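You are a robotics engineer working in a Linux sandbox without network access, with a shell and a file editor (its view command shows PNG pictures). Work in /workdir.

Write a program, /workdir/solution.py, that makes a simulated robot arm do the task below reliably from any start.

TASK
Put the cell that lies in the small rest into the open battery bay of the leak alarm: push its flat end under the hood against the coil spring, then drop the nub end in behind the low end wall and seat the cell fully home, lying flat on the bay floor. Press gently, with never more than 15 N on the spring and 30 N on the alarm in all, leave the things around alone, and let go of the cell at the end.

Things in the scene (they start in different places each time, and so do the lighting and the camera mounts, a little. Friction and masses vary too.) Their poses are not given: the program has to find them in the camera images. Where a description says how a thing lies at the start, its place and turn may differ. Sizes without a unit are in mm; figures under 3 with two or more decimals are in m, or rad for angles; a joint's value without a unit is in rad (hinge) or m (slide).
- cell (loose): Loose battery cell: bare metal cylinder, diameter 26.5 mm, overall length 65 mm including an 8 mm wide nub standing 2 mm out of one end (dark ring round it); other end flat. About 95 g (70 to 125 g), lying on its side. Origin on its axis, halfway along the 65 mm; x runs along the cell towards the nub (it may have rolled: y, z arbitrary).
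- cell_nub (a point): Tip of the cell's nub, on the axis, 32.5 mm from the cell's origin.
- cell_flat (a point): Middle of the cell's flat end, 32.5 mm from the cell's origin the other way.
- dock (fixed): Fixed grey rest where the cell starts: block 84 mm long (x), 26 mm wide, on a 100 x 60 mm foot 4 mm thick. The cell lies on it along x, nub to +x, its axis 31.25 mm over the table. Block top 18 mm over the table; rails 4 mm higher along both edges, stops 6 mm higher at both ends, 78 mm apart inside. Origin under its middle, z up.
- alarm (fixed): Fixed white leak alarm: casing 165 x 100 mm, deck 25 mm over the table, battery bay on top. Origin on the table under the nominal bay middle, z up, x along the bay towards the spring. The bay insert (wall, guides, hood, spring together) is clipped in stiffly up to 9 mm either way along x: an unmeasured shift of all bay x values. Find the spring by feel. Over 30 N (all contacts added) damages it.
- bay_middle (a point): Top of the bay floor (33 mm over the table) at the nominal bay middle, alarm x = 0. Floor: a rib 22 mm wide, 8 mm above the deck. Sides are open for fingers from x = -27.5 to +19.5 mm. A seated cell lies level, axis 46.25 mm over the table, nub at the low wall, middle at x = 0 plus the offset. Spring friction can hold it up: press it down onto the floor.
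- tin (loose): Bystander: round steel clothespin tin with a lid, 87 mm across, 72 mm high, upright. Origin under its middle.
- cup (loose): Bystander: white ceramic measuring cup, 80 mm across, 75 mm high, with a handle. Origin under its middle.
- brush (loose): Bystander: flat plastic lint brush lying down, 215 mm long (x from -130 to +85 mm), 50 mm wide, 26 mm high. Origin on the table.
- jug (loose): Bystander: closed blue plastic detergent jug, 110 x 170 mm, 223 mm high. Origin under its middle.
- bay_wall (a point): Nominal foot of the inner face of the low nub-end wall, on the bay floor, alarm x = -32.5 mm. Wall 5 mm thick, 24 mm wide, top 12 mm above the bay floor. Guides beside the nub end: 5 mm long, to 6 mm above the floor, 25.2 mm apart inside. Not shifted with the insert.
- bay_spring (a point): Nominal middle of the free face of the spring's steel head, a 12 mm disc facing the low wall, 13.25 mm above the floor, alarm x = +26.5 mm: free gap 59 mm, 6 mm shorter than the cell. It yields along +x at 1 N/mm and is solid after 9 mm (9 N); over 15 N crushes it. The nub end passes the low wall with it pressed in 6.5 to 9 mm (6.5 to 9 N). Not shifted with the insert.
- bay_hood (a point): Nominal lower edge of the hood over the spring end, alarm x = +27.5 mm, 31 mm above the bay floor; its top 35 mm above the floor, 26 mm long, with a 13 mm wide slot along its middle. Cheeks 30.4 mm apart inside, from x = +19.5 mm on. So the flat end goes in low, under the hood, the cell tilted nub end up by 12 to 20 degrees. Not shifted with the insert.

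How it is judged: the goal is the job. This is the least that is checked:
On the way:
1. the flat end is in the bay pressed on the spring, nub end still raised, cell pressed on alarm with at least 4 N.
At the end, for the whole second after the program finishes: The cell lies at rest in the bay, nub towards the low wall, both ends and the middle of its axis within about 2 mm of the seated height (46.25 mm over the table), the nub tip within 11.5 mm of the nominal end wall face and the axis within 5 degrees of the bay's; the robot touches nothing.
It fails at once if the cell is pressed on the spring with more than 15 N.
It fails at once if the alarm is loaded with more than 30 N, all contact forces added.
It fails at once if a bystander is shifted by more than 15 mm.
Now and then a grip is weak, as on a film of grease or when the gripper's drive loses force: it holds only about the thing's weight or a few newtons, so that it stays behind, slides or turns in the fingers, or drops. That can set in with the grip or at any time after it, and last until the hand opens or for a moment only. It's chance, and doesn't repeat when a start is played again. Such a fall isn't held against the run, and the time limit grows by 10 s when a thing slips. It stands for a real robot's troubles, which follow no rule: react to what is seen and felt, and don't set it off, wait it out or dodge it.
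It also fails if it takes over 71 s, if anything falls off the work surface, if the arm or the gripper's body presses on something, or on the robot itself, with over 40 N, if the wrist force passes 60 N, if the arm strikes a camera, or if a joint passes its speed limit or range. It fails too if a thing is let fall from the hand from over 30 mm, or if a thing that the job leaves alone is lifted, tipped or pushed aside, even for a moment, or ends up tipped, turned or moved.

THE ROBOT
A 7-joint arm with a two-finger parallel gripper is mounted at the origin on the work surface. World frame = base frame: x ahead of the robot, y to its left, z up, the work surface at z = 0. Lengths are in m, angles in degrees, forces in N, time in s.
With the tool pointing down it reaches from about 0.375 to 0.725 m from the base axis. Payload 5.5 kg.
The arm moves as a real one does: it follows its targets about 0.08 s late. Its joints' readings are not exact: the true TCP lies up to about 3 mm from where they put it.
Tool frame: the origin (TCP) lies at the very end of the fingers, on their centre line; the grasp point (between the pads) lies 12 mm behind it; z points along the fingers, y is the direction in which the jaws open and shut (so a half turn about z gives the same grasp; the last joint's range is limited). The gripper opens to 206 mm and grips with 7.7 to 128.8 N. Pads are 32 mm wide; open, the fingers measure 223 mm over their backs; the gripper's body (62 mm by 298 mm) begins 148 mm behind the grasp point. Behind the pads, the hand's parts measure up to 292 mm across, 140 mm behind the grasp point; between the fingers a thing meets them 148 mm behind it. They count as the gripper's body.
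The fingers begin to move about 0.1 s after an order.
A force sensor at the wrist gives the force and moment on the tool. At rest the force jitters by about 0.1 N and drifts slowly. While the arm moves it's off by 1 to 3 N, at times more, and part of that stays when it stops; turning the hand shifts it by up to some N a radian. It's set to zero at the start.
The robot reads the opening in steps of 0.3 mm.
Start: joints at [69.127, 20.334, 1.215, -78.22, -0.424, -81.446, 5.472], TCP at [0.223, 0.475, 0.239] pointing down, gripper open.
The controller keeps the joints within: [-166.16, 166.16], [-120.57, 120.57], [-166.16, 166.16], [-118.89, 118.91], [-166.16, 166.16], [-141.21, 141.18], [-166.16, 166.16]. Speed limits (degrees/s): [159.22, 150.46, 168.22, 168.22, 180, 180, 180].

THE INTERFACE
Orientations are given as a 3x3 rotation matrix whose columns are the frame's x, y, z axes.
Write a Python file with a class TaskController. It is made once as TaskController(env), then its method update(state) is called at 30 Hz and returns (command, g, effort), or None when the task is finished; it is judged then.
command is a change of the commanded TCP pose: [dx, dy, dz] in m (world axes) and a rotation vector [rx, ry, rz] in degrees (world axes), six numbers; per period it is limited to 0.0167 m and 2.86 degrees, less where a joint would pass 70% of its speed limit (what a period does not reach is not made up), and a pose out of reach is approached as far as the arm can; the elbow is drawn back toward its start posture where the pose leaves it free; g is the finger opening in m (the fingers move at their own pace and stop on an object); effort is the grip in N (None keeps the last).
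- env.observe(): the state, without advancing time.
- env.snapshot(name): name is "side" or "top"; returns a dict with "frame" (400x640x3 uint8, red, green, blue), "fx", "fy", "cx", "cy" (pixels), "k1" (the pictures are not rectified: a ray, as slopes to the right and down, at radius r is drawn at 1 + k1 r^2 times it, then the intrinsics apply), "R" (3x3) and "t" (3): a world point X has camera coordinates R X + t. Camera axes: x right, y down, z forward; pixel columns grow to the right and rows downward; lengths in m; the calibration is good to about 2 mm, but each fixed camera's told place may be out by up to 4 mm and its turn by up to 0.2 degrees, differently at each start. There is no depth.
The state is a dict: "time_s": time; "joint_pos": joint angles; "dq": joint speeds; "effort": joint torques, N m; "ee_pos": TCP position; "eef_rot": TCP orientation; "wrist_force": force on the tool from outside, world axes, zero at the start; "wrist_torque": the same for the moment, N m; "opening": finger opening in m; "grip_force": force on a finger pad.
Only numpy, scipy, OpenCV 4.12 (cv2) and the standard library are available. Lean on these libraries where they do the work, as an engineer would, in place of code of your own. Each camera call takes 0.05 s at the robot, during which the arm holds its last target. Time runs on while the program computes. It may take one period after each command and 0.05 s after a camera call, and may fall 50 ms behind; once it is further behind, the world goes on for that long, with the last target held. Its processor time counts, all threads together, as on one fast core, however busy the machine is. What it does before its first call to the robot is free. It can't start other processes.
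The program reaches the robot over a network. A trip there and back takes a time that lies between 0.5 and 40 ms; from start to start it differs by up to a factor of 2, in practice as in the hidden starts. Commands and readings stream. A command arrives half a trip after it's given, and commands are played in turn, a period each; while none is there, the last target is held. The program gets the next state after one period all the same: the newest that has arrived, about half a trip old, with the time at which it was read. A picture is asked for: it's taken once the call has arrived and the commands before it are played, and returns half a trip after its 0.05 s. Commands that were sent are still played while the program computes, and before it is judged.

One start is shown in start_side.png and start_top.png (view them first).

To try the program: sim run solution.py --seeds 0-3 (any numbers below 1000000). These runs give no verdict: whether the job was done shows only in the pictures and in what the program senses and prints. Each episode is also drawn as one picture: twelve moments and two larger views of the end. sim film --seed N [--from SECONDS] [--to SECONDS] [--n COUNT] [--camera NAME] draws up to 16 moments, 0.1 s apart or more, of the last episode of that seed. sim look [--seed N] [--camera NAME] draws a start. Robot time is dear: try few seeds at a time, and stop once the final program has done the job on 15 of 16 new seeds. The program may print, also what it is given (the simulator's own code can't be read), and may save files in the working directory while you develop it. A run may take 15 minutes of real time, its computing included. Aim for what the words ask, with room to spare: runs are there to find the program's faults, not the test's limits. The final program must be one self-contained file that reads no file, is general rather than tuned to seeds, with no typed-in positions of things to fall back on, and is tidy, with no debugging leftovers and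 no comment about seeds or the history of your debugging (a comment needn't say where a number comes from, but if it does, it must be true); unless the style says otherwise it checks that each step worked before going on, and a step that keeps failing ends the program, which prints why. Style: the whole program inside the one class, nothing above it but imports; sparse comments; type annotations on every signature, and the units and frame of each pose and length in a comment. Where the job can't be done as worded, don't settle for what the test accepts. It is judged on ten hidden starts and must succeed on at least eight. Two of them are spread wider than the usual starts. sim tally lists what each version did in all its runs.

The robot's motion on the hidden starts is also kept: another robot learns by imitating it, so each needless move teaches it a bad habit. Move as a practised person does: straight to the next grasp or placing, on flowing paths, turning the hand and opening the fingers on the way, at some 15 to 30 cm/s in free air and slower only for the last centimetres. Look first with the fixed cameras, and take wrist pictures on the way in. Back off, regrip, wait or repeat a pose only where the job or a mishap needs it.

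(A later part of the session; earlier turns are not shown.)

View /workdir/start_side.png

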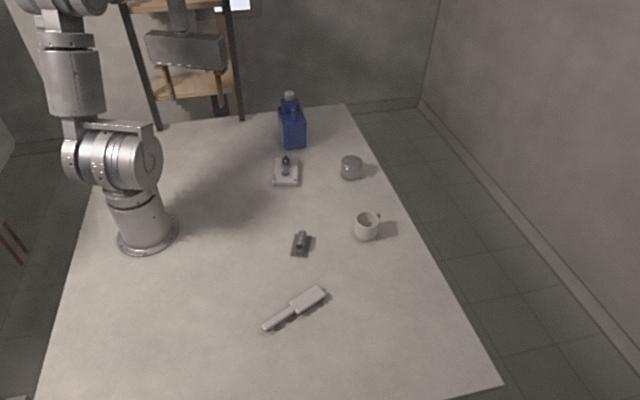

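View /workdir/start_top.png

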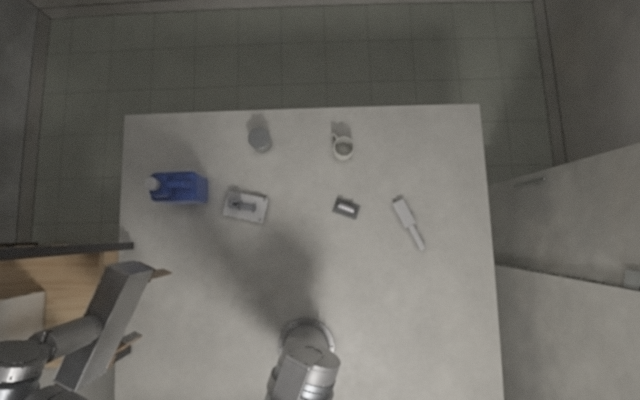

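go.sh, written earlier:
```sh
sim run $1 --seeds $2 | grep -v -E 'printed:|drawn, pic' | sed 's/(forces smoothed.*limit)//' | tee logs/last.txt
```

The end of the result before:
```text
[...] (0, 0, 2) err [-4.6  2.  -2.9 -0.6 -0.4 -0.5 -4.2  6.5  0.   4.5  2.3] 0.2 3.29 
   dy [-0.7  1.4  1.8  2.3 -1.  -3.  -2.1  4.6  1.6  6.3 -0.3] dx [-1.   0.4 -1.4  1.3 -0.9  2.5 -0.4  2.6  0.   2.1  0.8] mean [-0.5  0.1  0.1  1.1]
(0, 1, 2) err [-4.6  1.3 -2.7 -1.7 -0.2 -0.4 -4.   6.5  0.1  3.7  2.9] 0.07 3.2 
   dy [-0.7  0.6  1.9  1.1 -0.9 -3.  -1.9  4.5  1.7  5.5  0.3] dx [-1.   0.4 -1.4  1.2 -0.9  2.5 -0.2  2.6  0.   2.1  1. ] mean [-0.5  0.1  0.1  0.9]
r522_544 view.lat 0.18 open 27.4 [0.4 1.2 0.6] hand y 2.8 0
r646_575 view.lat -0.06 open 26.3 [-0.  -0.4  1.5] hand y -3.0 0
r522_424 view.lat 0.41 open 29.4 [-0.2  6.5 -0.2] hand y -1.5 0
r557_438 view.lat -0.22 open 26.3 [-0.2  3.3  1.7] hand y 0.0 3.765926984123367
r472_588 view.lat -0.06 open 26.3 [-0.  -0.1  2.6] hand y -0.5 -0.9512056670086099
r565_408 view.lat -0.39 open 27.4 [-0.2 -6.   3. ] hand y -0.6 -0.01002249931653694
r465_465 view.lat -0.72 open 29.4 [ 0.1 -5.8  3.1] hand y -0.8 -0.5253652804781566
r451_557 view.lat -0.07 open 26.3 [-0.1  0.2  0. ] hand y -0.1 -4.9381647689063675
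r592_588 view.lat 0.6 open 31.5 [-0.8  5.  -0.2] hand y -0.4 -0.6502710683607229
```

```bash
cd /workdir; python3 - <<'E'
s=open('solution.py').read()
i=s.index('        half = opening * 500');j=s.index("    def plan_view")
s=s[:i]+'''        half = opening * 500
        parts = [self.box("body", 4, (-31, 31), (-149, 149), (-202, -169.5)),
                 self.box("bevel", 3, (-30.5, 30.5), (-149, 149), (-169.5, -165.5), (-148, 148))]
        for k in (-1, 1):
            parts += [self.box(f"finger{k}", 1, (-16, 16), (k * (half + 3.2), k * (half + 7.5)), (-1.5, -153),
                               (k * (half + 4.5), k * (half + 13.5))),
                      self.box(f"pad{k}", 1, (-12, 12), (k * half, k * (half + 3.2)), (-1.5, -82)),
                      self.box(f"flange{k}", 2, (-31.5, 31.5), (k * (half + 4), k * (half + 41.5)), (-153, -165.5))]
        return parts

'''+s[j:]
s=s.replace('''            self.offset = np.r_[values / 1000, 0]
        return camera''','''            # The picture tells depth poorly, so along the line of sight this look is averaged with the one before.
            change, sight = np.r_[values / 1000, 0] - self.offset, (pos - view.eye) * [1, 1, 0]
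            self.offset = self.offset + change - 0.5 * holding * sight * (change @ sight) / (sight @ sight)
        return camera''')
s=s.replace('''    def holding(self)''','''    def halt(self) -> None:
        """Stay where the hand is, and stop pressing."""
        self.pos, self.rot, self.trim = self.state["ee_pos"], self.state["eef_rot"], np.zeros(6)
        self.trail.extend([(self.pos, self.rot)] * 5)

    def holding(self)''')
s=s.replace('''        self.pos, self.rot, self.opening = self.state["ee_pos"], self.state["eef_rot"], width
''','''        self.halt()
        self.opening = width
''').replace('''        self.pos, self.opening = self.state["ee_pos"], 0.042
''','''        self.halt()
        self.opening = 0.042
''').replace('''                self.pos = self.state["ee_pos"] + [0, 0, 0.001]
''','''                self.halt()
''').replace('''        self.pos = self.sent_pos = self.first_pos = self.state["ee_pos"]
        self.rot = self.sent_rot = self.first_rot = self.state["eef_rot"]
        self.trail.extend([(self.pos, self.rot)] * 5)
''','''        self.halt()
        self.sent_pos, self.sent_rot = self.first_pos, self.first_rot = self.pos, self.rot
''')
open('solution.py','w').write(s)
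def mk(n,body): open(f'dev/{n}.py','w').write("import sys; sys.path.insert(0,'/workdir/dev')\nimport numpy as np, wrap\nclass TaskController(wrap.TaskController):\n"+body)
mk('t_rev','''    def survey(s):
        super().survey(); s.cell_rot=s.turn('z',180)@s.cell_rot
    def nub_is_wrong(s,c): return True
''')
mk('t_side','''    def sight_hand(s,h):
        c=super().sight_hand(h)
        if h: s.offset=s.offset+s.bay_rot[:,1]*.0045*np.sign(s.bay_seen[1])
        return c
''')
weak='''    on=False; used=False; n=0
    def alter(s,r):
        if not s.used and (%s): s.on=s.used=True; print('WEAK',s.state['time_s'])
        if r[1]>.03: s.on=False
        s.n+=s.on
        return (r[0],%s,r[2]) if s.on else r
'''
mk('t_push',weak%("s.tag=='push' and s.felt(s.bay_rot)[0]<-2","0.0264"))
mk('t_level',weak%("s.tag=='level' and s.place[3]<7","0.0264"))
mk('t_drop',weak%("s.tag=='carry' and s.pos[2]>.1 and np.linalg.norm((s.pos-s.cell_seen)[:2])>.08","0.029 if s.n<8 else r[1]"))
mk('t_stay',weak%("s.tag=='carry'","0.028 if s.pos[2]<.05 else r[1]"))
E
bash dev/go.sh dev/t_rev.py 12-13; cp logs/last.txt logs/rev.txt; bash dev/go.sh dev/t_side.py 14-15;  bash dev/go.sh dev/t_push.py 16; bash dev/go.sh dev/t_level.py 17; bash dev/go.sh dev/t_drop.py 18; bash dev/go.sh dev/t_stay.py 19
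```

```text
seed 12: ran (42.05 s, 0.92 s of it while the program computed)
  peaks : {'wrist_N': 17.32, 'joint_speed': 0.38}
    sight [-4.12  4.43] moved [ 0.15 -0.31 -0.11]
    sight [-4.62  1.81] moved [0.18 0.13 0.24]
    The cell is the wrong way round.
    sight [-5.11  5.42] moved [0.51 2.31 0.44]
    sight [-3.55  5.25] moved [-0.17 -0.4   0.21]
    21.32 lower bumped [ 4.82  0.18 13.16 23.06] F [-1.39  0.7   4.63] spring 0
    In the bay: bumped.
    23.32 regrip True [ 5.27 -4.48  4.76 24.46] F [ 7.53 -0.27 -1.11] spring 0
    23.32 push slipped [ 5.27 -4.48  4.76 24.46] F [ 7.53 -0.27 -1.11] spring 4.3
    In the bay: slipped.
    25.56 regrip True [ 7.84  0.3   1.94 23.63] F [-0.87  0.28  0.07] spring 4.3
    26.76 push slipped [16.48 -0.35  2.55 18.91] F [-4.59  1.57 -0.27] spring 11.4
    In the bay: slipped.
    29.09 regrip True [14.82  1.31  1.9  20.39] F [-1.53  0.01  0.21] spring 11.4
    30.12 push done [20.87 -0.21  2.59 16.45] F [-6.5  -0.14 -0.84] spring 14.2
    33.09 seat slipped [22.43  0.52  3.82 -0.04] F [-10.14  -2.1    6.91] spring 14.2
    In the bay: slipped.
    34.62 regrip True [32.   -0.76  1.01 -0.05] F [ 3.43  1.16 -2.88] spring 14.2
    34.62 push slipped [32.   -0.76  1.01 -0.05] F [ 3.43  1.16 -2.88] spring 26.0
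    In the bay: slipped.
    35.99 regrip True [32.   -0.09  1.03 -0.1 ] F [ 2.33 -0.12 -0.04] spring 26.0
    35.99 push slipped [32.   -0.09  1.03 -0.1 ] F [ 2.33 -0.12 -0.04] spring 26.0
    In the bay: slipped.
    37.42 regrip True [32.   -0.88  0.99 -0.08] F [-0.49  3.86 -0.02] spring 26.0
    37.96 push done [33.1   0.46  0.23 -0.05] F [-6.02 -0.53  2.62] spring 26.0
    39.56 seat done [34.01  0.03 -2.11 -0.1 ] F [-6.21  0.93  8.68] spring 26.0
    log r562_424 maxF (np.float64(21.5), 'regrip') q7 112.0 dips [19.42] 1
seed 13: ran (33.28 s, 0.46 s of it while the program computed)
  peaks : {'wrist_N': 19.09, 'joint_speed': 0.45}
    sight [-3.2  -1.24] moved [ 0.5  -0.54 -0.19]
    sight [-2.92 -1.48] moved [ 1.25 -0.2   1.37]
    The cell is the wrong way round.
    sight [-3.73  0.34] moved [ 1.93 -0.97  1.31]
    sight [-2.81  0.22] moved [-0.09 -1.58  0.62]
    18.86 lower bumped [11.23  0.3   4.41 21.94] F [-1.19  0.22  3.95] spring 0
    In the bay: bumped.
    20.56 regrip True [14.7   0.25  1.93 21.22] F [-1.12  0.13 -0.43] spring 0
    20.56 push slipped [14.7   0.25  1.93 21.22] F [-1.12  0.13 -0.43] spring 9.0
    In the bay: slipped.
    22.49 regrip True [18.28  0.09  2.41 19.52] F [-0.92  0.18 -0.59] spring 9.0
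    22.66 push blocked [12.59  0.68  1.57 19.48] F [-1.83  0.1  -0.36] spring 14.3
    In the bay: blocked.
    23.02 sidestep False [ 9.8   0.94  1.34 19.16] F [-0.87  0.05 -0.73] spring 14.3
    24.82 regrip True [11.25  1.35  1.08 21.82] F [-0.28 -0.02  0.12] spring 14.3
    25.56 push slipped [16.39  1.24  2.81 19.05] F [-1.34  0.01  0.01] spring 13.9
    In the bay: slipped.
    27.69 regrip True [19.03  0.97  1.99 18.96] F [ 0.18  0.06 -0.42] spring 13.9
    27.89 push blocked [13.67  1.23  1.73 18.86] F [-1.62 -0.41  0.04] spring 14.9
    In the bay: blocked.
    28.49 sidestep True [ 8.04 -0.28  2.93 18.83] F [-1.33  0.39 -0.43] spring 14.9
    28.82 push slipped [10.44 -1.92  3.09 17.91] F [-1.25  0.51 -0.62] spring 6.2
    In the bay: slipped.
    31.02 regrip True [13.31 -0.8   1.41 21.62] F [ 0.26 -0.37  0.14] spring 6.2
    31.23 push blocked [ 7.25 -1.04  1.68 21.53] F [-2.22 -0.75  0.22] spring 8.8
    In the bay: blocked.
    31.86 sidestep True [ 0.84 -0.99  3.55 21.57] F [-1.39 -0.11  0.14] spring 8.8
    Stopped: the cell will not go into the bay.
    log r623_541 maxF (np.float64(15.8), 'regrip') q7 97.0 dips [15.76] 8
2 run
seed 14: ran (15.41 s, 0.67 s of it while the program computed)
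  peaks : {'wrist_N': 11.72, 'joint_speed': 0.4}
    sight [-2.5  -5.97] moved [ 0.12 -0.24 -0.17]
    sight [-2.68 -7.11] moved [ 0.83 -0.05  0.51]
    10.05 push done [30.97 -2.57  2.41 14.28] F [-6.67  0.54  0.38] spring 24.3
    12.92 seat done [32.03 -2.32  0.14 -0.06] F [-7.17  0.83  8.78] spring 24.3
    log r531_625 maxF (np.float64(13.0), 'let_go') q7 121.0 dips [] 0
seed 15: ran (28.14 s, 0.67 s of it while the program computed)
  peaks : {'wrist_N': 19.09, 'joint_speed': 0.35}
    sight [-2.19 -1.65] moved [-0.67 -0.58 -0.44]
    sight [-0.33 -2.65] moved [-0.17  0.11  0.17]
    10.12 push blocked [19.25  0.08  2.35 19.04] F [-4.65  0.65  0.84] spring 16.4
    In the bay: blocked.
    10.62 sidestep True [13.77  0.05  2.46 18.96] F [-0.23 -0.62  0.17] spring 16.4
    11.35 push blocked [21.01  2.87  2.16 16.45] F [-4.8   1.92  0.52] spring 17.5
    In the bay: blocked.
    11.65 sidestep False [18.45  0.73  2.73 16.28] F [ 0.53 -0.67  0.46] spring 17.5
    13.48 regrip True [22.42  2.79  1.89 17.98] F [ 6.52 -1.37 -1.49] spring 17.5
    13.48 push slipped [22.42  2.79  1.89 17.98] F [ 6.52 -1.37 -1.49] spring 21.4
    In the bay: slipped.
    15.62 regrip True [23.74  1.51  3.37 16.66] F [10.09 -1.35 -2.34] spring 21.4
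    15.62 push slipped [23.74  1.51  3.37 16.66] F [10.09 -1.35 -2.34] spring 22.7
    In the bay: slipped.
    17.72 regrip True [23.96  0.52  3.27 16.2 ] F [ 8.13 -0.06 -1.62] spring 22.7
    17.72 push slipped [23.96  0.52  3.27 16.2 ] F [ 8.13 -0.06 -1.62] spring 23.0
    In the bay: slipped.
    19.85 regrip True [26.53  2.81  1.84 16.15] F [ 3.05 -0.26 -0.56] spring 23.0
    19.85 push slipped [26.53  2.81  1.84 16.15] F [ 3.05 -0.26 -0.56] spring 25.5
    In the bay: slipped.
    22.15 regrip True [26.57  2.4   2.05 15.43] F [ 0.07 -0.56 -0.47] spring 25.5
    23.75 push slipped [41.03  5.34  3.8  11.84] F [-4.91  0.27  1.07] spring 35.7
    In the bay: slipped.
    26.72 regrip True [25.95  4.91  2.05 15.43] F [-0.83 -1.81 -0.18] spring 35.7
    Stopped: the cell will not go into the bay.
    log r459_449 maxF (np.float64(23.7), 'regrip') q7 105.0 dips [] 0
2 run
seed 16: ran (18.97 s, 0.57 s of it while the program computed)
  peaks : {'wrist_N': 15.23, 'joint_speed': 0.24}
    sight [-0.6  -4.04] moved [ 0.24 -1.1   0.83]
    sight [-1.08 -6.76] moved [1.8  1.59 0.58]
    WEAK 9.75
    10.12 push slipped [29.86  0.32  2.38 15.44] F [-3.18 -0.58  1.13] spring 24.7
    In the bay: slipped.
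    12.28 regrip True [24.32  0.31  2.74 15.66] F [-1.04 -0.1   0.23] spring 24.7
    13.52 push done [33.03 -0.64  2.98 12.19] F [-6.52  0.04  0.55] spring 26.3
    16.48 seat done [33.64  0.01  0.29 -0.03] F [-6.55  0.81  7.96] spring 26.3
    log r656_659 maxF (np.float64(12.3), 'let_go') q7 95.0 dips [9.92] 16
1 run
seed 17: ran (21.82 s, 0.59 s of it while the program computed)
  peaks : {'wrist_N': 16.69, 'joint_speed': 0.38}
    sight [-1.88 -0.78] moved [-0.76 -0.66  0.29]
    sight [-0.51 -3.94] moved [ 0.03  0.7  -0.13]
    9.09 lower bumped [ 9.01  0.04  6.33 22.53] F [-0.66  0.11  3.08] spring 0
    In the bay: bumped.
    10.86 regrip True [15.69  0.11  1.01 21.96] F [-1.47 -0.25  0.96] spring 0
    10.86 push slipped [15.69  0.11  1.01 21.96] F [-1.47 -0.25  0.96] spring 7.4
    In the bay: slipped.
    12.76 regrip True [22.18 -0.84  1.53 19.12] F [-0.56 -0.16  0.7 ] spring 7.4
    12.86 push bumped [18.6   1.08  0.71 19.34] F [1.01 0.08 8.25] spring 17.6
    In the bay: bumped.
    14.46 regrip True [25.86 -0.14  1.53 17.67] F [-0.75 -0.07 -0.19] spring 17.6
    14.53 push blocked [23.64  0.99  1.22 17.83] F [-1.64  0.56 -0.44] spring 24.9
    In the bay: blocked.
    14.93 sidestep True [16.01  1.57  2.81 17.87] F [-1.46  0.02 -0.24] spring 24.9
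    14.93 push blocked [16.01  1.57  2.81 17.87] F [-1.46  0.02 -0.24] spring 17.6
    In the bay: blocked.
    15.29 sidestep False [13.83  2.17  2.77 17.84] F [-1.24  0.54 -0.32] spring 17.6
    17.36 regrip True [18.01 -0.26  1.85 19.99] F [ 0.07 -0.25  0.04] spring 17.6
    17.46 push blocked [15.48  1.79  0.66 20.12] F [-1.6   0.71 -0.4 ] spring 14.8
    In the bay: blocked.
    17.86 sidestep True [ 8.67  2.39  2.94 20.09] F [-2.27 -0.08 -0.06] spring 14.8
    17.86 push blocked [ 8.67  2.39  2.94 20.09] F [-2.27 -0.08 -0.06] spring 9.5
    In the bay: blocked.
    18.19 sidestep False [ 6.85  3.41  2.8  20.07] F [-2.07  0.28 -0.16] spring 9.5
    20.39 regrip True [11.68  0.82  1.68 23.59] F [-1.23  0.83 -0.97] spring 9.5
    Stopped: the cell will not go into the bay.
    log r505_566 maxF (np.float64(17.3), 'regrip') q7 127.0 dips [12.49] 2
1 run
seed 18: ran (27.3 s, 0.7 s of it while the program computed)
  peaks : {'wrist_N': 36.12, 'joint_speed': 0.32}
    sight [1.54 6.78] moved [-0.03 -0.35 -0.24]
    WEAK 5.3
    5.90 carry False [159.33 116.26  74.06   9.1 ] F [-0.28 -1.15 -0.68] spring 0
    The cell is not in the fingers.
    spot [616. 108.]
    spot [616. 108.]
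    sight [1.28 8.22] moved [ 0.45 -1.31 -0.13]
    sight [1.63 8.31] moved [0.5  1.84 0.32]
    16.74 lower bumped [ 9.04  0.23  6.52 22.49] F [-0.79  0.08  3.19] spring 0
    In the bay: bumped.
    19.21 regrip True [14.75 -1.81  1.86 22.02] F [-0.52  0.64 -0.41] spring 0
    19.38 push blocked [ 9.18  1.24  0.47 22.1 ] F [-1.34  0.12 -0.16] spring 10.8
    In the bay: blocked.
    19.88 sidestep True [ 4.25  2.9   2.02 22.06] F [-1.26  0.61  0.11] spring 10.8
    20.41 push slipped [ 8.88  4.06  2.05 20.23] F [-1.04  0.65 -0.24] spring 5.1
    In the bay: slipped.
    22.27 regrip True [14.34  2.73  1.63 22.3 ] F [-1.36  0.72 -0.77] spring 5.1
    22.27 push slipped [14.34  2.73  1.63 22.3 ] F [-1.36  0.72 -0.77] spring 6.8
    In the bay: slipped.
    24.24 regrip True [20.36  2.17  1.71 19.78] F [ 0.29 -1.09 -1.02] spring 6.8
    24.34 push blocked [16.9   3.66  0.84 19.89] F [-1.29  2.22 -0.3 ] spring 18.6
    In the bay: blocked.
    24.74 sidestep True [ 9.1   5.33  2.81 19.91] F [-2.26  1.26 -0.15] spring 18.6
    24.74 push blocked [ 9.1   5.33  2.81 19.91] F [-2.26  1.26 -0.15] spring 10.9
    In the bay: blocked.
    25.31 sidestep True [ 1.57  3.79  3.26 19.99] F [-2.28  2.49 -0.82] spring 10.9
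    25.31 push blocked [ 1.57  3.79  3.26 19.99] F [-2.28  2.49 -0.82] spring 3.1
    In the bay: blocked.
    25.88 sidestep True [-3.82  4.    1.81 20.03] F [ 9.74 -1.09 35.3 ] spring 3.1
    Stopped: the cell will not go into the bay.
    log r554_638 maxF (np.float64(36.8), 'sidestep') q7 83.0 dips [] 0
1 run
seed 19: ran (18.81 s, 0.66 s of it while the program computed)
  peaks : {'wrist_N': 11.52, 'joint_speed': 0.43}
    sight [-0.13 -4.83] moved [ 0.36 -0.18 -0.03]
    WEAK 4.8583
    5.49 carry False [296.92 173.03  59.53   0.6 ] F [-0.87 -1.17  2.86] spring 0
    The cell is not in the fingers.
    sight [ 0.82 -4.65] moved [0.24 0.27 0.51]
    sight [-0.46 -5.18] moved [1.16 1.7  0.44]
    13.43 push done [32.77 -0.01  2.36 14.01] F [-6.78 -0.24  1.51] spring 26.0
    16.32 seat done [33.18 -0.61 -0.46 -0.03] F [-7.53  0.19  6.89] spring 26.0
    log r571_600 maxF (np.float64(12.8), 'let_go') q7 99.0 dips [4.99] 1
1 run
```

```bash
cd /workdir; sed -i "s/^    i=tags.index(sys.argv\[1\]); L=L\[max(i-3,0):\];/    i=tags.index(sys.argv[1]); L=L[max(i-3,0):][:240];/; s/P\[:,0\]-30/(P[:,0]-20)\/2/; s/x-30/(x-20)\/2/" dev/show.py; python3 dev/show.py lower r505_566 r459_449; python3 dev/sn.py r562_424 r623_541 r505_566 r554_638
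```

View /workdir/pics/plot.png

View /workdir/pics/ends.png

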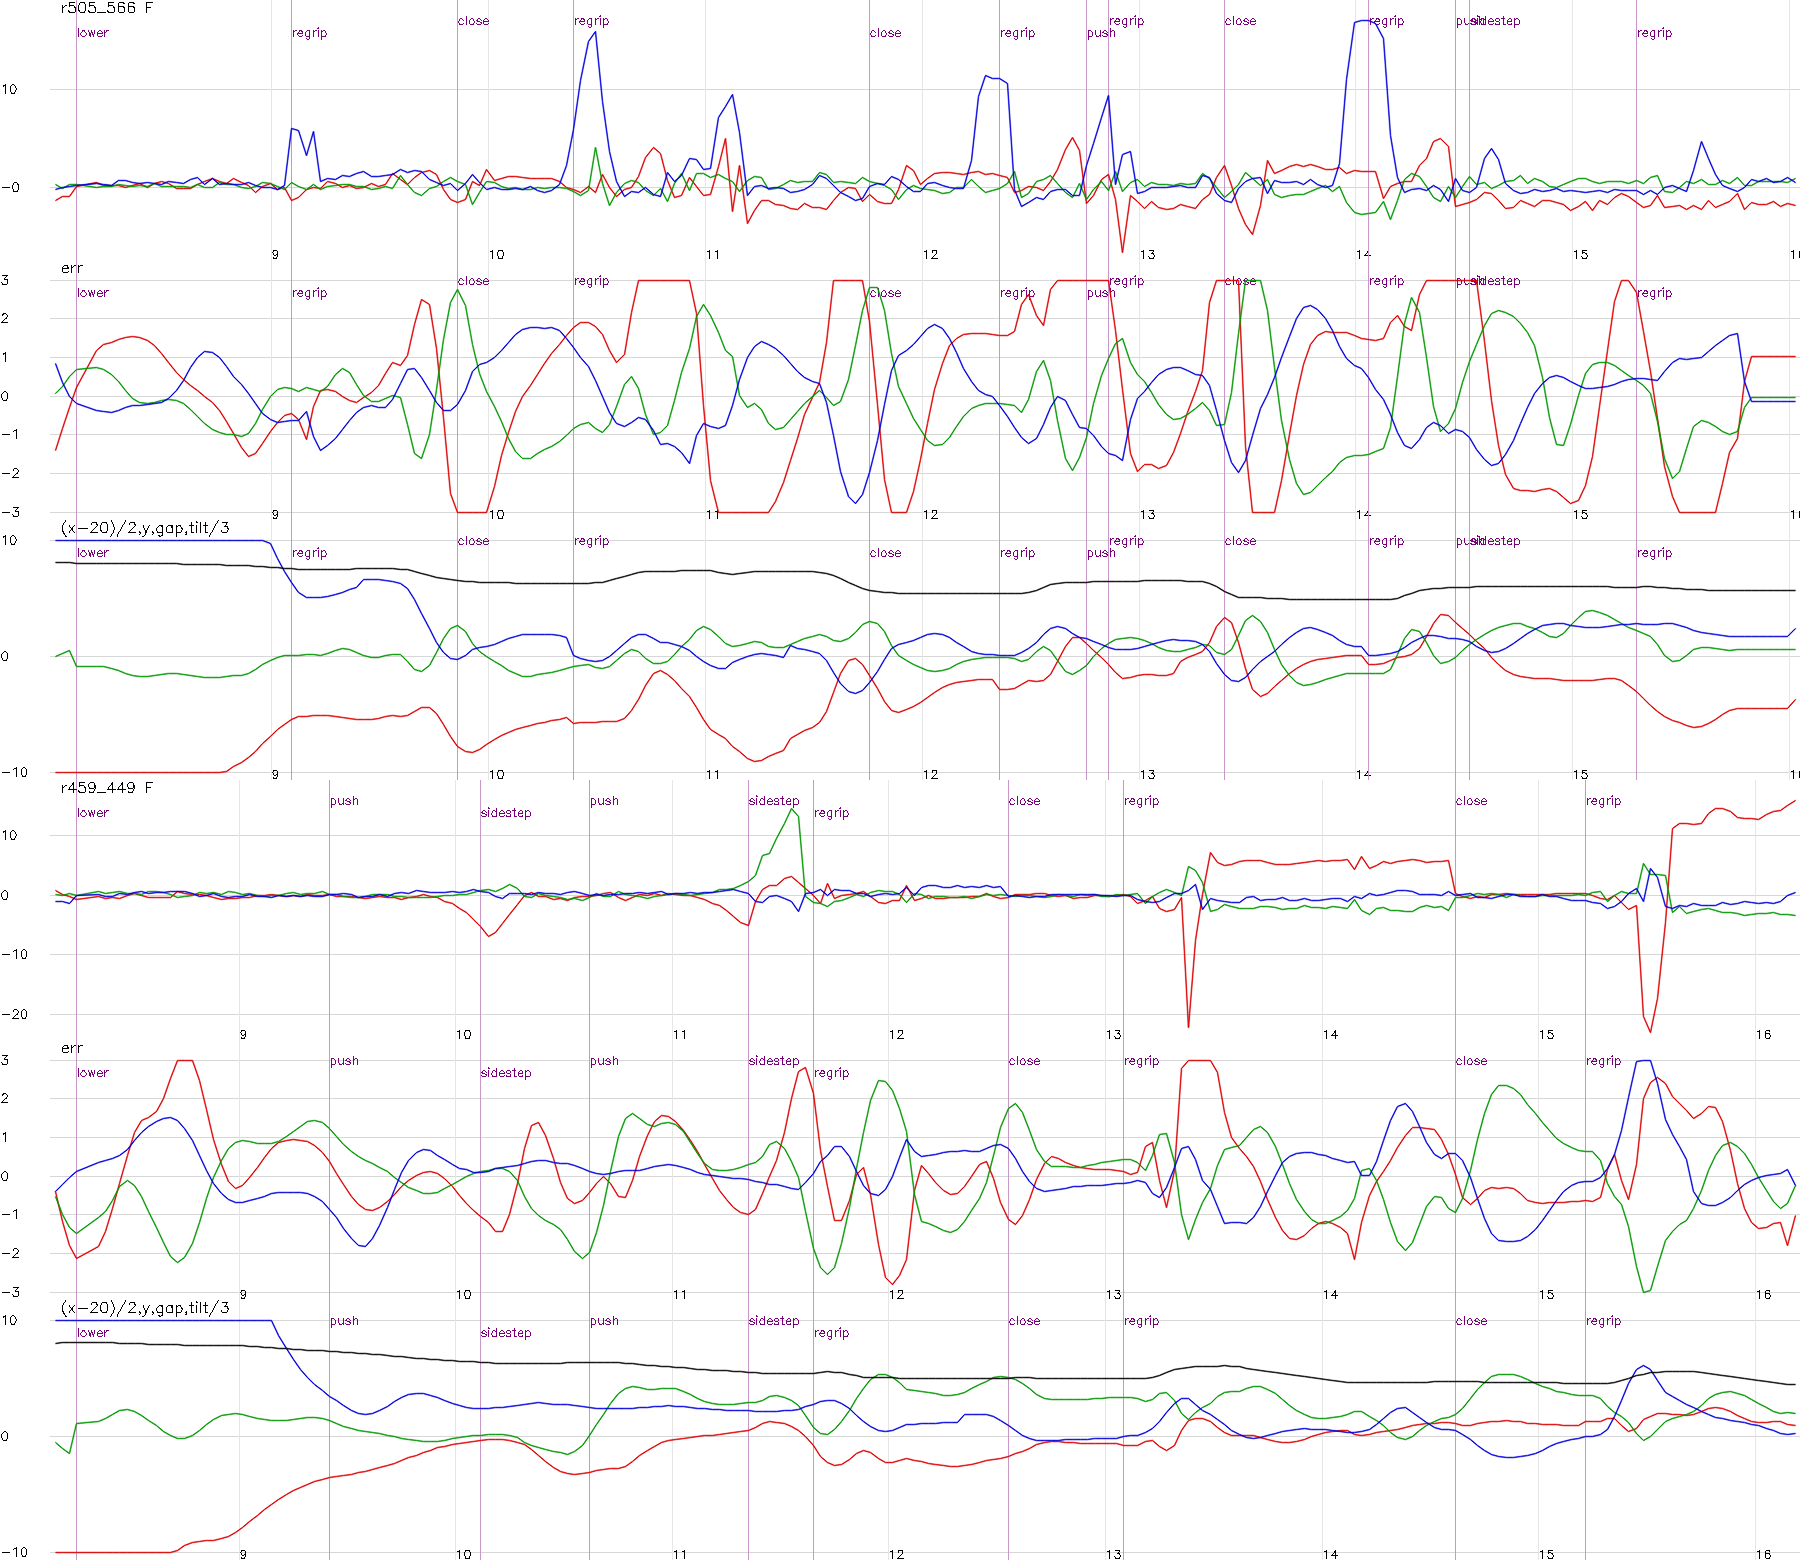

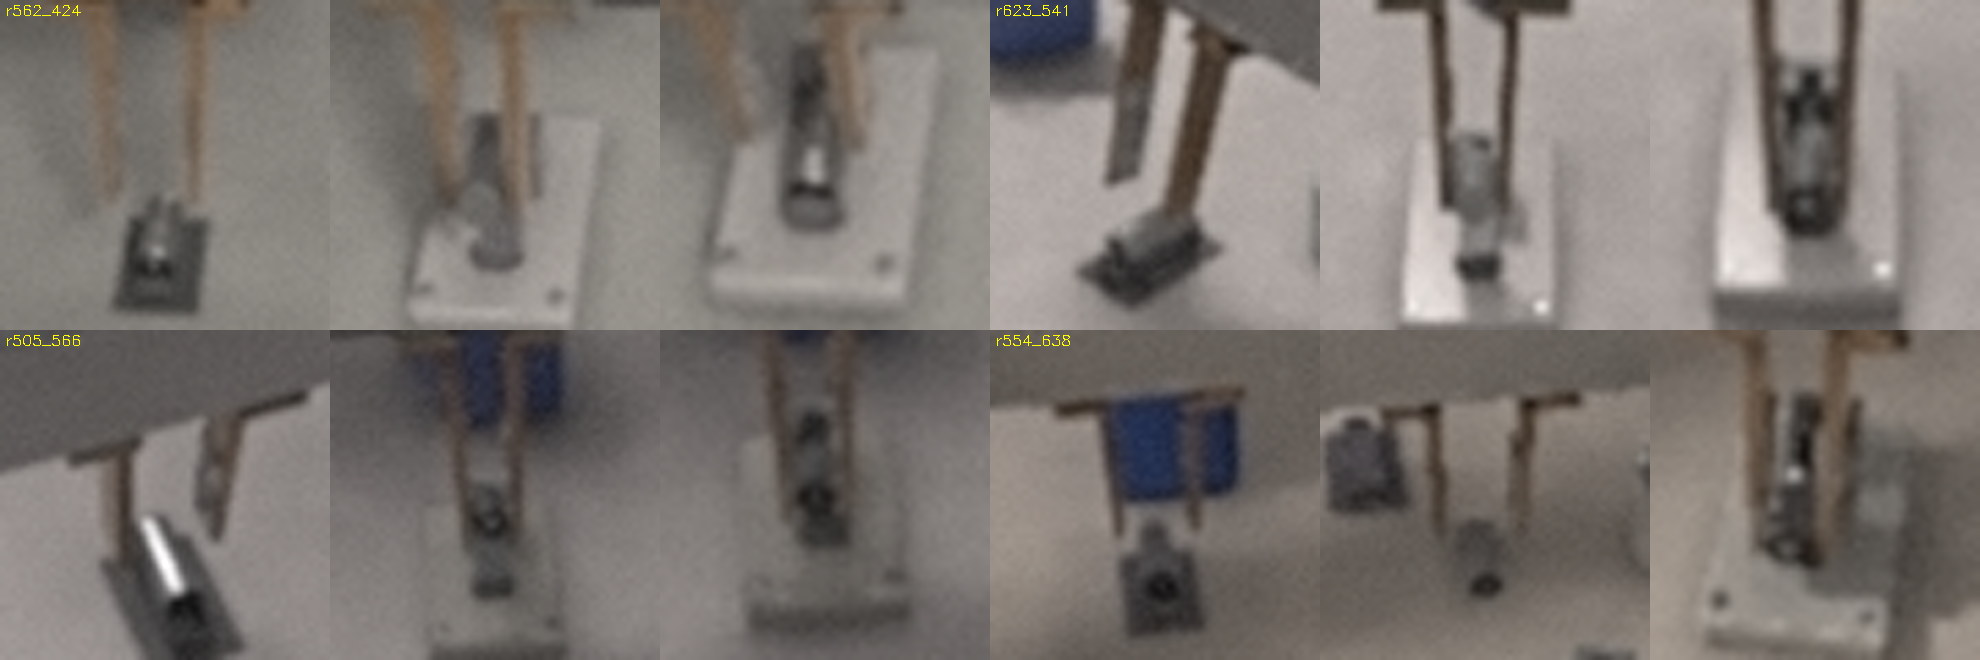

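```bash
cd /workdir; sim tally; python3 - <<'E'
import pickle,numpy as np
np.set_printoptions(precision=2,suppress=True,linewidth=200)
for n,t0 in(('r505_566',9.09),('r554_638',16.74),('r623_541',18.86),('r562_424',21.32)):
    d=pickle.load(open(f'logs/{n}.pkl','rb')); B=d['bay_rot']; L=[l for l in d['log'] if t0-.1<l['time_s']<t0+.16]; print(n,d['bay'],np.degrees(np.arctan2(B[1,0],B[0,0])))
    for l in L: print(round(l['time_s'],2),l['place'],(l['wrist_force']-L[0]['wrist_force'])@B,(l['wrist_torque']-L[0]['wrist_torque'])@B,round(l['grip_force'],1))
    c=[i for i,l in enumerate(d['log']) if l['tag']=='close' and d['log'][i+1]['tag']=='carry'][-1]
    for l in d['log'][c-9:c+14]: print('   ',round(l['time_s'],2),round(l['opening']*1e3,1),round(l['grip_force'],1),(l['wrist_force']-l['zero'])@l['eef_rot'],round(l['ee_pos'][2]*1e3,1))
E
```

```bash
cd /workdir; sim film --seed 17 --from 9.1 --to 9.2 --n 1 --camera top
```

```text
version 1, dev/probe.py: 2 runs, on seeds 0-1; peak wrist force 0 N, highest fall 0 mm, largest shift of a thing to be left alone 0 mm
version 2, dev/probe.py: 10 runs, on seeds 2-11; peak wrist force 0 N, highest fall 0 mm, largest shift of a thing to be left alone 0 mm
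version 3, dev/probe2.py: 2 runs, on seeds 1-2; peak wrist force 21 N, highest fall 0 mm, largest shift of a thing to be left alone 0 mm
version 4, dev/wrap.py: 6 runs, on seeds 1-6; peak wrist force 20 N, highest fall 0 mm, largest shift of a thing to be left alone 0 mm
version 5, dev/wrap.py: 6 runs, on seeds 6-11; peak wrist force 15 N, highest fall 0 mm, largest shift of a thing to be left alone 0 mm
version 6, dev/t_rev.py: 2 runs, on seeds 12-13; peak wrist force 19 N, highest fall 1 mm, largest shift of a thing to be left alone 0 mm
version 7, dev/t_side.py: 2 runs, on seeds 14-15; peak wrist force 19 N, highest fall 0 mm, largest shift of a thing to be left alone 0 mm
version 8, dev/t_push.py: 1 runs, on seeds 16; peak wrist force 15 N, highest fall 0 mm, largest shift of a thing to be left alone 0 mm
version 9, dev/t_level.py: 1 runs, on seeds 17; peak wrist force 17 N, highest fall 0 mm, largest shift of a thing to be left alone 0 mm
version 10, dev/t_drop.py: 1 runs, on seeds 18; peak wrist force 36 N, highest fall 63 mm, largest shift of a thing to be left alone 0 mm
version 11, dev/t_stay.py: 1 runs, on seeds 19; peak wrist force 12 N, highest fall 0 mm, largest shift of a thing to be left alone 0 mm
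The program as it stands hasn't run.
r505_566 [0.57 0.17 0.03] 83.80753685553488
8.99 [ 6.16 -0.37  9.71 22.95] [0. 0. 0.] [0. 0. 0.] 8.0
9.03 [ 7.28 -0.1   8.39 22.8 ] [-0.64 -0.31 -0.23] [ 0.01 -0.02  0.01] 8.0
9.06 [ 8.23  0.02  7.28 22.65] [-0.38 -0.63  0.16] [ 0.01  0.   -0.  ] 8.0
9.09 [ 9.01  0.04  6.33 22.53] [-1.69  0.04  6.04] [0.05 0.57 0.01] 8.0
9.12 [ 9.53  0.01  5.5  22.42] [-1.46 -0.36  5.81] [0.01 0.53 0.01] 8.0
9.16 [ 9.56  0.15  5.02 22.39] [-0.65 -0.63  3.24] [-0.15  0.   -0.  ] 8.0
9.19 [ 9.67  0.16  5.01 22.38] [-0.38 -0.11  5.7 ] [0.02 0.41 0.  ] 8.0
9.22 [ 9.71  0.09  5.02 22.37] [-0.51 -0.6   0.56] [-0.05  0.11  0.  ] 0.0
    5.5 31.5 0.0 [-0.14 -0.16 -0.32] 23.4
    5.53 30.4 0.0 [-0.07 -0.23 -0.23] 23.2
    5.57 29.4 0.0 [-0.04  0.13 -0.16] 23.0
    5.6 28.0 0.0 [ 0.02 -0.02 -0.17] 22.9
    5.63 27.4 0.2 [ 0.05 -0.    0.01] 22.8
    5.67 26.3 8.6 [-0.04 -1.22  0.23] 22.8
    5.7 26.3 8.0 [ 0.12 -0.28  0.78] 22.9
    5.73 26.0 35.0 [ 0.18 -1.26  1.41] 22.9
    5.77 26.0 35.0 [ 0.16 -0.23  0.74] 23.0
    5.8 26.0 35.0 [ 0.26 -0.92  1.11] 23.0
    5.83 26.0 35.0 [-0.04 -0.84  1.47] 23.0
    5.87 26.0 35.0 [ 0.14 -0.83  0.89] 23.0
    5.9 26.0 35.0 [ 0.16 -0.75  0.38] 23.0
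    5.93 26.0 35.0 [ 0.43 -1.46  0.86] 23.0
    5.97 26.0 35.0 [ 0.22 -1.6   2.48] 23.2
    6.0 26.0 35.0 [-0.11 -0.07  1.53] 23.6
    6.03 26.0 35.0 [ 1.06 -1.07  1.77] 24.5
    6.07 26.0 35.0 [ 1.78 -1.32  1.54] 26.2
    6.1 26.0 35.0 [ 1.16 -0.41  3.03] 28.9
    6.13 26.0 35.0 [0.96 0.69 3.26] 32.8
    6.17 26.0 35.0 [0.23 0.87 3.75] 38.0
    6.2 26.0 35.0 [0.94 1.21 2.78] 44.5
    6.23 26.0 35.0 [1.62 0.49 1.73] 51.9
r554_638 [ 0.64 -0.09  0.03] 66.16196786157771
16.64 [ 5.94 -0.58 10.82 22.92] [0. 0. 0.] [0. 0. 0.] 8.0
16.68 [ 7.25 -0.14  9.02 22.77] [0.45 0.49 0.14] [ 0.01  0.05 -0.01] 8.0
16.71 [ 8.27  0.14  7.59 22.62] [-0.08 -0.1   3.09] [-0.01  0.27  0.  ] 8.0
16.74 [ 9.04  0.23  6.52 22.49] [-0.46  0.28  3.11] [ 0.03  0.32 -0.01] 8.0
16.77 [ 9.69  0.21  5.62 22.37] [-0.4   0.19  2.65] [ 0.02  0.31 -0.  ] 8.0
16.81 [10.12  0.28  4.96 22.27] [-0.65 -0.6   2.32] [-0.16  0.31  0.  ] 8.0
16.84 [10.41  0.5   4.64 22.22] [-0.29  0.27  3.91] [-0.01  0.34 -0.02] 8.0
16.88 [11.02  0.57  4.19 22.1 ] [-0.27  0.18  4.58] [ 0.03  0.34 -0.01] 8.0
    13.44 31.5 0.0 [ 0.09 -0.18  0.61] 8.2
    13.47 30.4 0.0 [ 0.01 -0.17  0.05] 8.6
    13.51 29.4 0.0 [ 0.19  0.   -0.07] 8.9
    13.54 28.0 0.0 [-0.17 -0.07 -0.16] 9.2
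    13.57 27.4 0.2 [ 0.23 -0.25  0.15] 9.4
    13.61 26.3 8.0 [-0.3  -0.22  0.71] 9.5
    13.64 26.3 7.9 [-0.23 -0.17  0.44] 9.4
    13.68 26.0 34.8 [ 0.7   0.02 -4.39] 9.4
    13.71 26.0 34.8 [ 0.92 -0.97 -7.86] 9.4
    13.74 26.0 34.8 [ 0.5  -1.44 -5.4 ] 9.4
    13.78 26.0 34.8 [ 0.06 -0.68 -1.16] 9.4
    13.81 26.0 34.8 [-0.25 -0.18  0.92] 9.5
    13.84 26.0 34.8 [-0.41 -0.43  1.02] 9.5
    13.88 26.0 34.8 [-0.55 -0.4   1.46] 9.6
    13.91 26.0 34.8 [-0.25 -0.28  1.53] 9.8
    13.94 26.0 34.8 [-0.28 -0.45  1.82] 10.4
    13.97 26.0 34.8 [0.16 1.85 2.15] 11.3
    14.01 26.0 34.8 [-0.58  1.14  2.84] 12.7
    14.04 26.0 34.8 [-0.61 -0.53  3.34] 15.0
    14.07 26.0 34.8 [-1.32 -0.98  3.25] 18.5
    14.11 26.0 34.8 [-1.1  -1.08  3.2 ] 23.3
    14.14 26.0 34.8 [-0.81 -1.65  3.08] 29.3
    14.18 26.0 34.8 [-1.01 -1.25  3.37] 36.4
r623_541 [ 0.54 -0.13  0.03] 75.39672941062823
18.79 [11.22  0.3   5.18 22.19] [0. 0. 0.] [0. 0. 0.] 8.0
18.82 [11.21  0.33  4.7  22.07] [0.15 0.13 2.54] [-0.03  0.02 -0.  ] 8.0
18.86 [11.23  0.3   4.41 21.94] [-0.62  0.51  4.5 ] [ 0.14  0.31 -0.  ] 8.0
18.89 [11.28  0.27  4.22 21.83] [-0.99  0.11  5.17] [-0.02  0.45  0.01] 8.0
18.93 [11.4   0.29  4.04 21.73] [-0.86 -0.21  4.18] [-0.06  0.43  0.01] 8.0
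18.96 [11.39  0.36  4.   21.69] [ 0.05 -0.55  3.64] [-0.25  0.03  0.01] 8.0
18.99 [11.01  0.43  4.05 21.71] [1.01 0.2  2.94] [ 0.01 -0.19 -0.  ] 8.0
    15.29 31.5 6.1 [ -7.16 -12.17  -9.81] 23.0
    15.32 30.4 6.3 [ -4.57 -12.35 -11.79] 22.8
    15.36 29.4 7.1 [ -4.21 -14.37 -11.59] 22.8
    15.39 28.4 8.1 [ -4.12 -16.   -11.08] 22.8
    15.43 27.7 8.1 [ -3.38 -15.6   -9.76] 22.8
    15.46 26.7 8.1 [ -1.23 -15.71  -8.12] 22.8
    15.49 26.3 8.1 [ -0.87 -11.49  -5.76] 22.9
    15.53 26.0 35.1 [  0.55 -12.43  -3.43] 23.0
    15.56 26.0 35.0 [  1.81 -10.05  -1.45] 23.0
    15.59 26.0 35.0 [ 3.25 -8.19  0.23] 23.1
    15.62 26.0 35.0 [ 4.26 -6.66  1.68] 23.2
    15.66 26.0 35.0 [ 1.54 -5.41  0.1 ] 23.2
    15.69 26.3 16.5 [ 0.76 -2.92  0.64] 23.2
    15.72 26.3 13.8 [ 0.46 -2.71  1.12] 23.1
    15.76 26.3 13.2 [ 0.44 -1.26  1.91] 23.2
    15.79 26.3 13.1 [1.   0.19 2.36] 23.6
    15.82 26.3 13.0 [-0.11  0.11  2.73] 24.6
    15.86 26.3 13.0 [-0.06 -0.33  3.49] 26.6
    15.89 26.3 13.0 [-0.29  0.27  3.61] 29.7
    15.93 26.3 13.0 [-0.88  0.11  3.73] 34.0
    15.96 26.3 13.0 [-0.72  0.33  3.69] 39.4
    15.99 26.3 13.0 [ 0.74 -1.87  3.16] 45.8
    16.02 26.0 35.0 [ 1.43 -2.43  1.88] 53.1
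r562_424 [ 0.42 -0.16  0.03] 71.70943030926294
21.23 [ 2.92 -0.42 18.45 23.33] [0. 0. 0.] [0. 0. 0.] 8.0
21.26 [ 3.67  0.02 16.44 23.24] [ 0.27  0.02 -0.04] [ 0.    0.02 -0.  ] 8.0
21.29 [ 4.32  0.2  14.69 23.15] [-1.11  0.2   5.19] [ 0.    0.53 -0.02] 8.0
21.32 [ 4.82  0.18 13.16 23.06] [-0.98  0.5   5.01] [ 0.05  0.45 -0.02] 8.0
21.36 [ 5.29  0.02 11.82 22.96] [-0.49 -0.14  4.96] [-0.04  0.45  0.  ] 8.0
21.39 [ 5.65  0.14 10.93 22.88] [-1.13 -1.79  2.66] [-0.45  0.35  0.02] 8.0
21.43 [ 6.02  0.41 10.75 22.81] [-0.65 -1.02  6.45] [-0.14  0.48  0.02] 8.0
21.46 [ 6.45  0.89 10.51 22.69] [ 0.8  -0.97  4.94] [-0.27  0.2   0.01] 8.0
    18.02 31.5 0.0 [-0.    0.19  0.2 ] 23.2
    18.05 30.4 0.0 [ 0.21  0.08 -0.12] 23.1
    18.08 29.4 3.1 [ 0.52 -6.52 -2.7 ] 22.9
    18.12 28.4 3.3 [ 1.06 -6.63 -6.71] 22.8
    18.15 27.4 3.1 [ 1.23 -6.34 -5.48] 22.6
    18.18 26.3 8.8 [ 1.54 -8.06 -6.36] 22.6
    18.22 26.3 8.0 [ 1.36 -3.65 -2.76] 22.6
    18.25 26.0 35.0 [ 1.95 -4.81 -1.25] 22.7
    18.28 26.0 35.0 [ 2.25 -2.78 -0.23] 22.7
    18.32 26.0 35.0 [ 1.23 -0.87  1.27] 22.7
    18.35 26.0 35.0 [ 0.2  -0.24  1.46] 22.7
    18.38 26.0 35.0 [-0.16  0.02  1.35] 22.7
    18.42 26.0 35.0 [-0.07  0.64  1.35] 22.8
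    18.45 26.0 35.0 [-0.12  0.42  1.52] 22.8
    18.48 26.0 35.0 [1.89 7.59 3.32] 22.8
    18.52 26.0 35.0 [1.12 9.9  8.95] 23.0
    18.55 26.0 34.9 [-0.4  10.35 13.93] 23.8
    18.58 26.0 34.7 [-0.5   4.8   4.81] 25.2
    18.62 26.0 35.0 [-0.98 -0.09  3.38] 27.6
    18.65 26.0 35.0 [-1.51 -0.61  4.28] 31.1
    18.68 26.0 35.0 [-0.94 -0.29  3.69] 35.8
    18.72 26.0 35.0 [ 0.1  -0.19  3.48] 41.9
    18.75 26.0 35.0 [ 0.72 -0.72  3.31] 49.0
```

```text
picture: /workdir/pics/part_1_17.png
```

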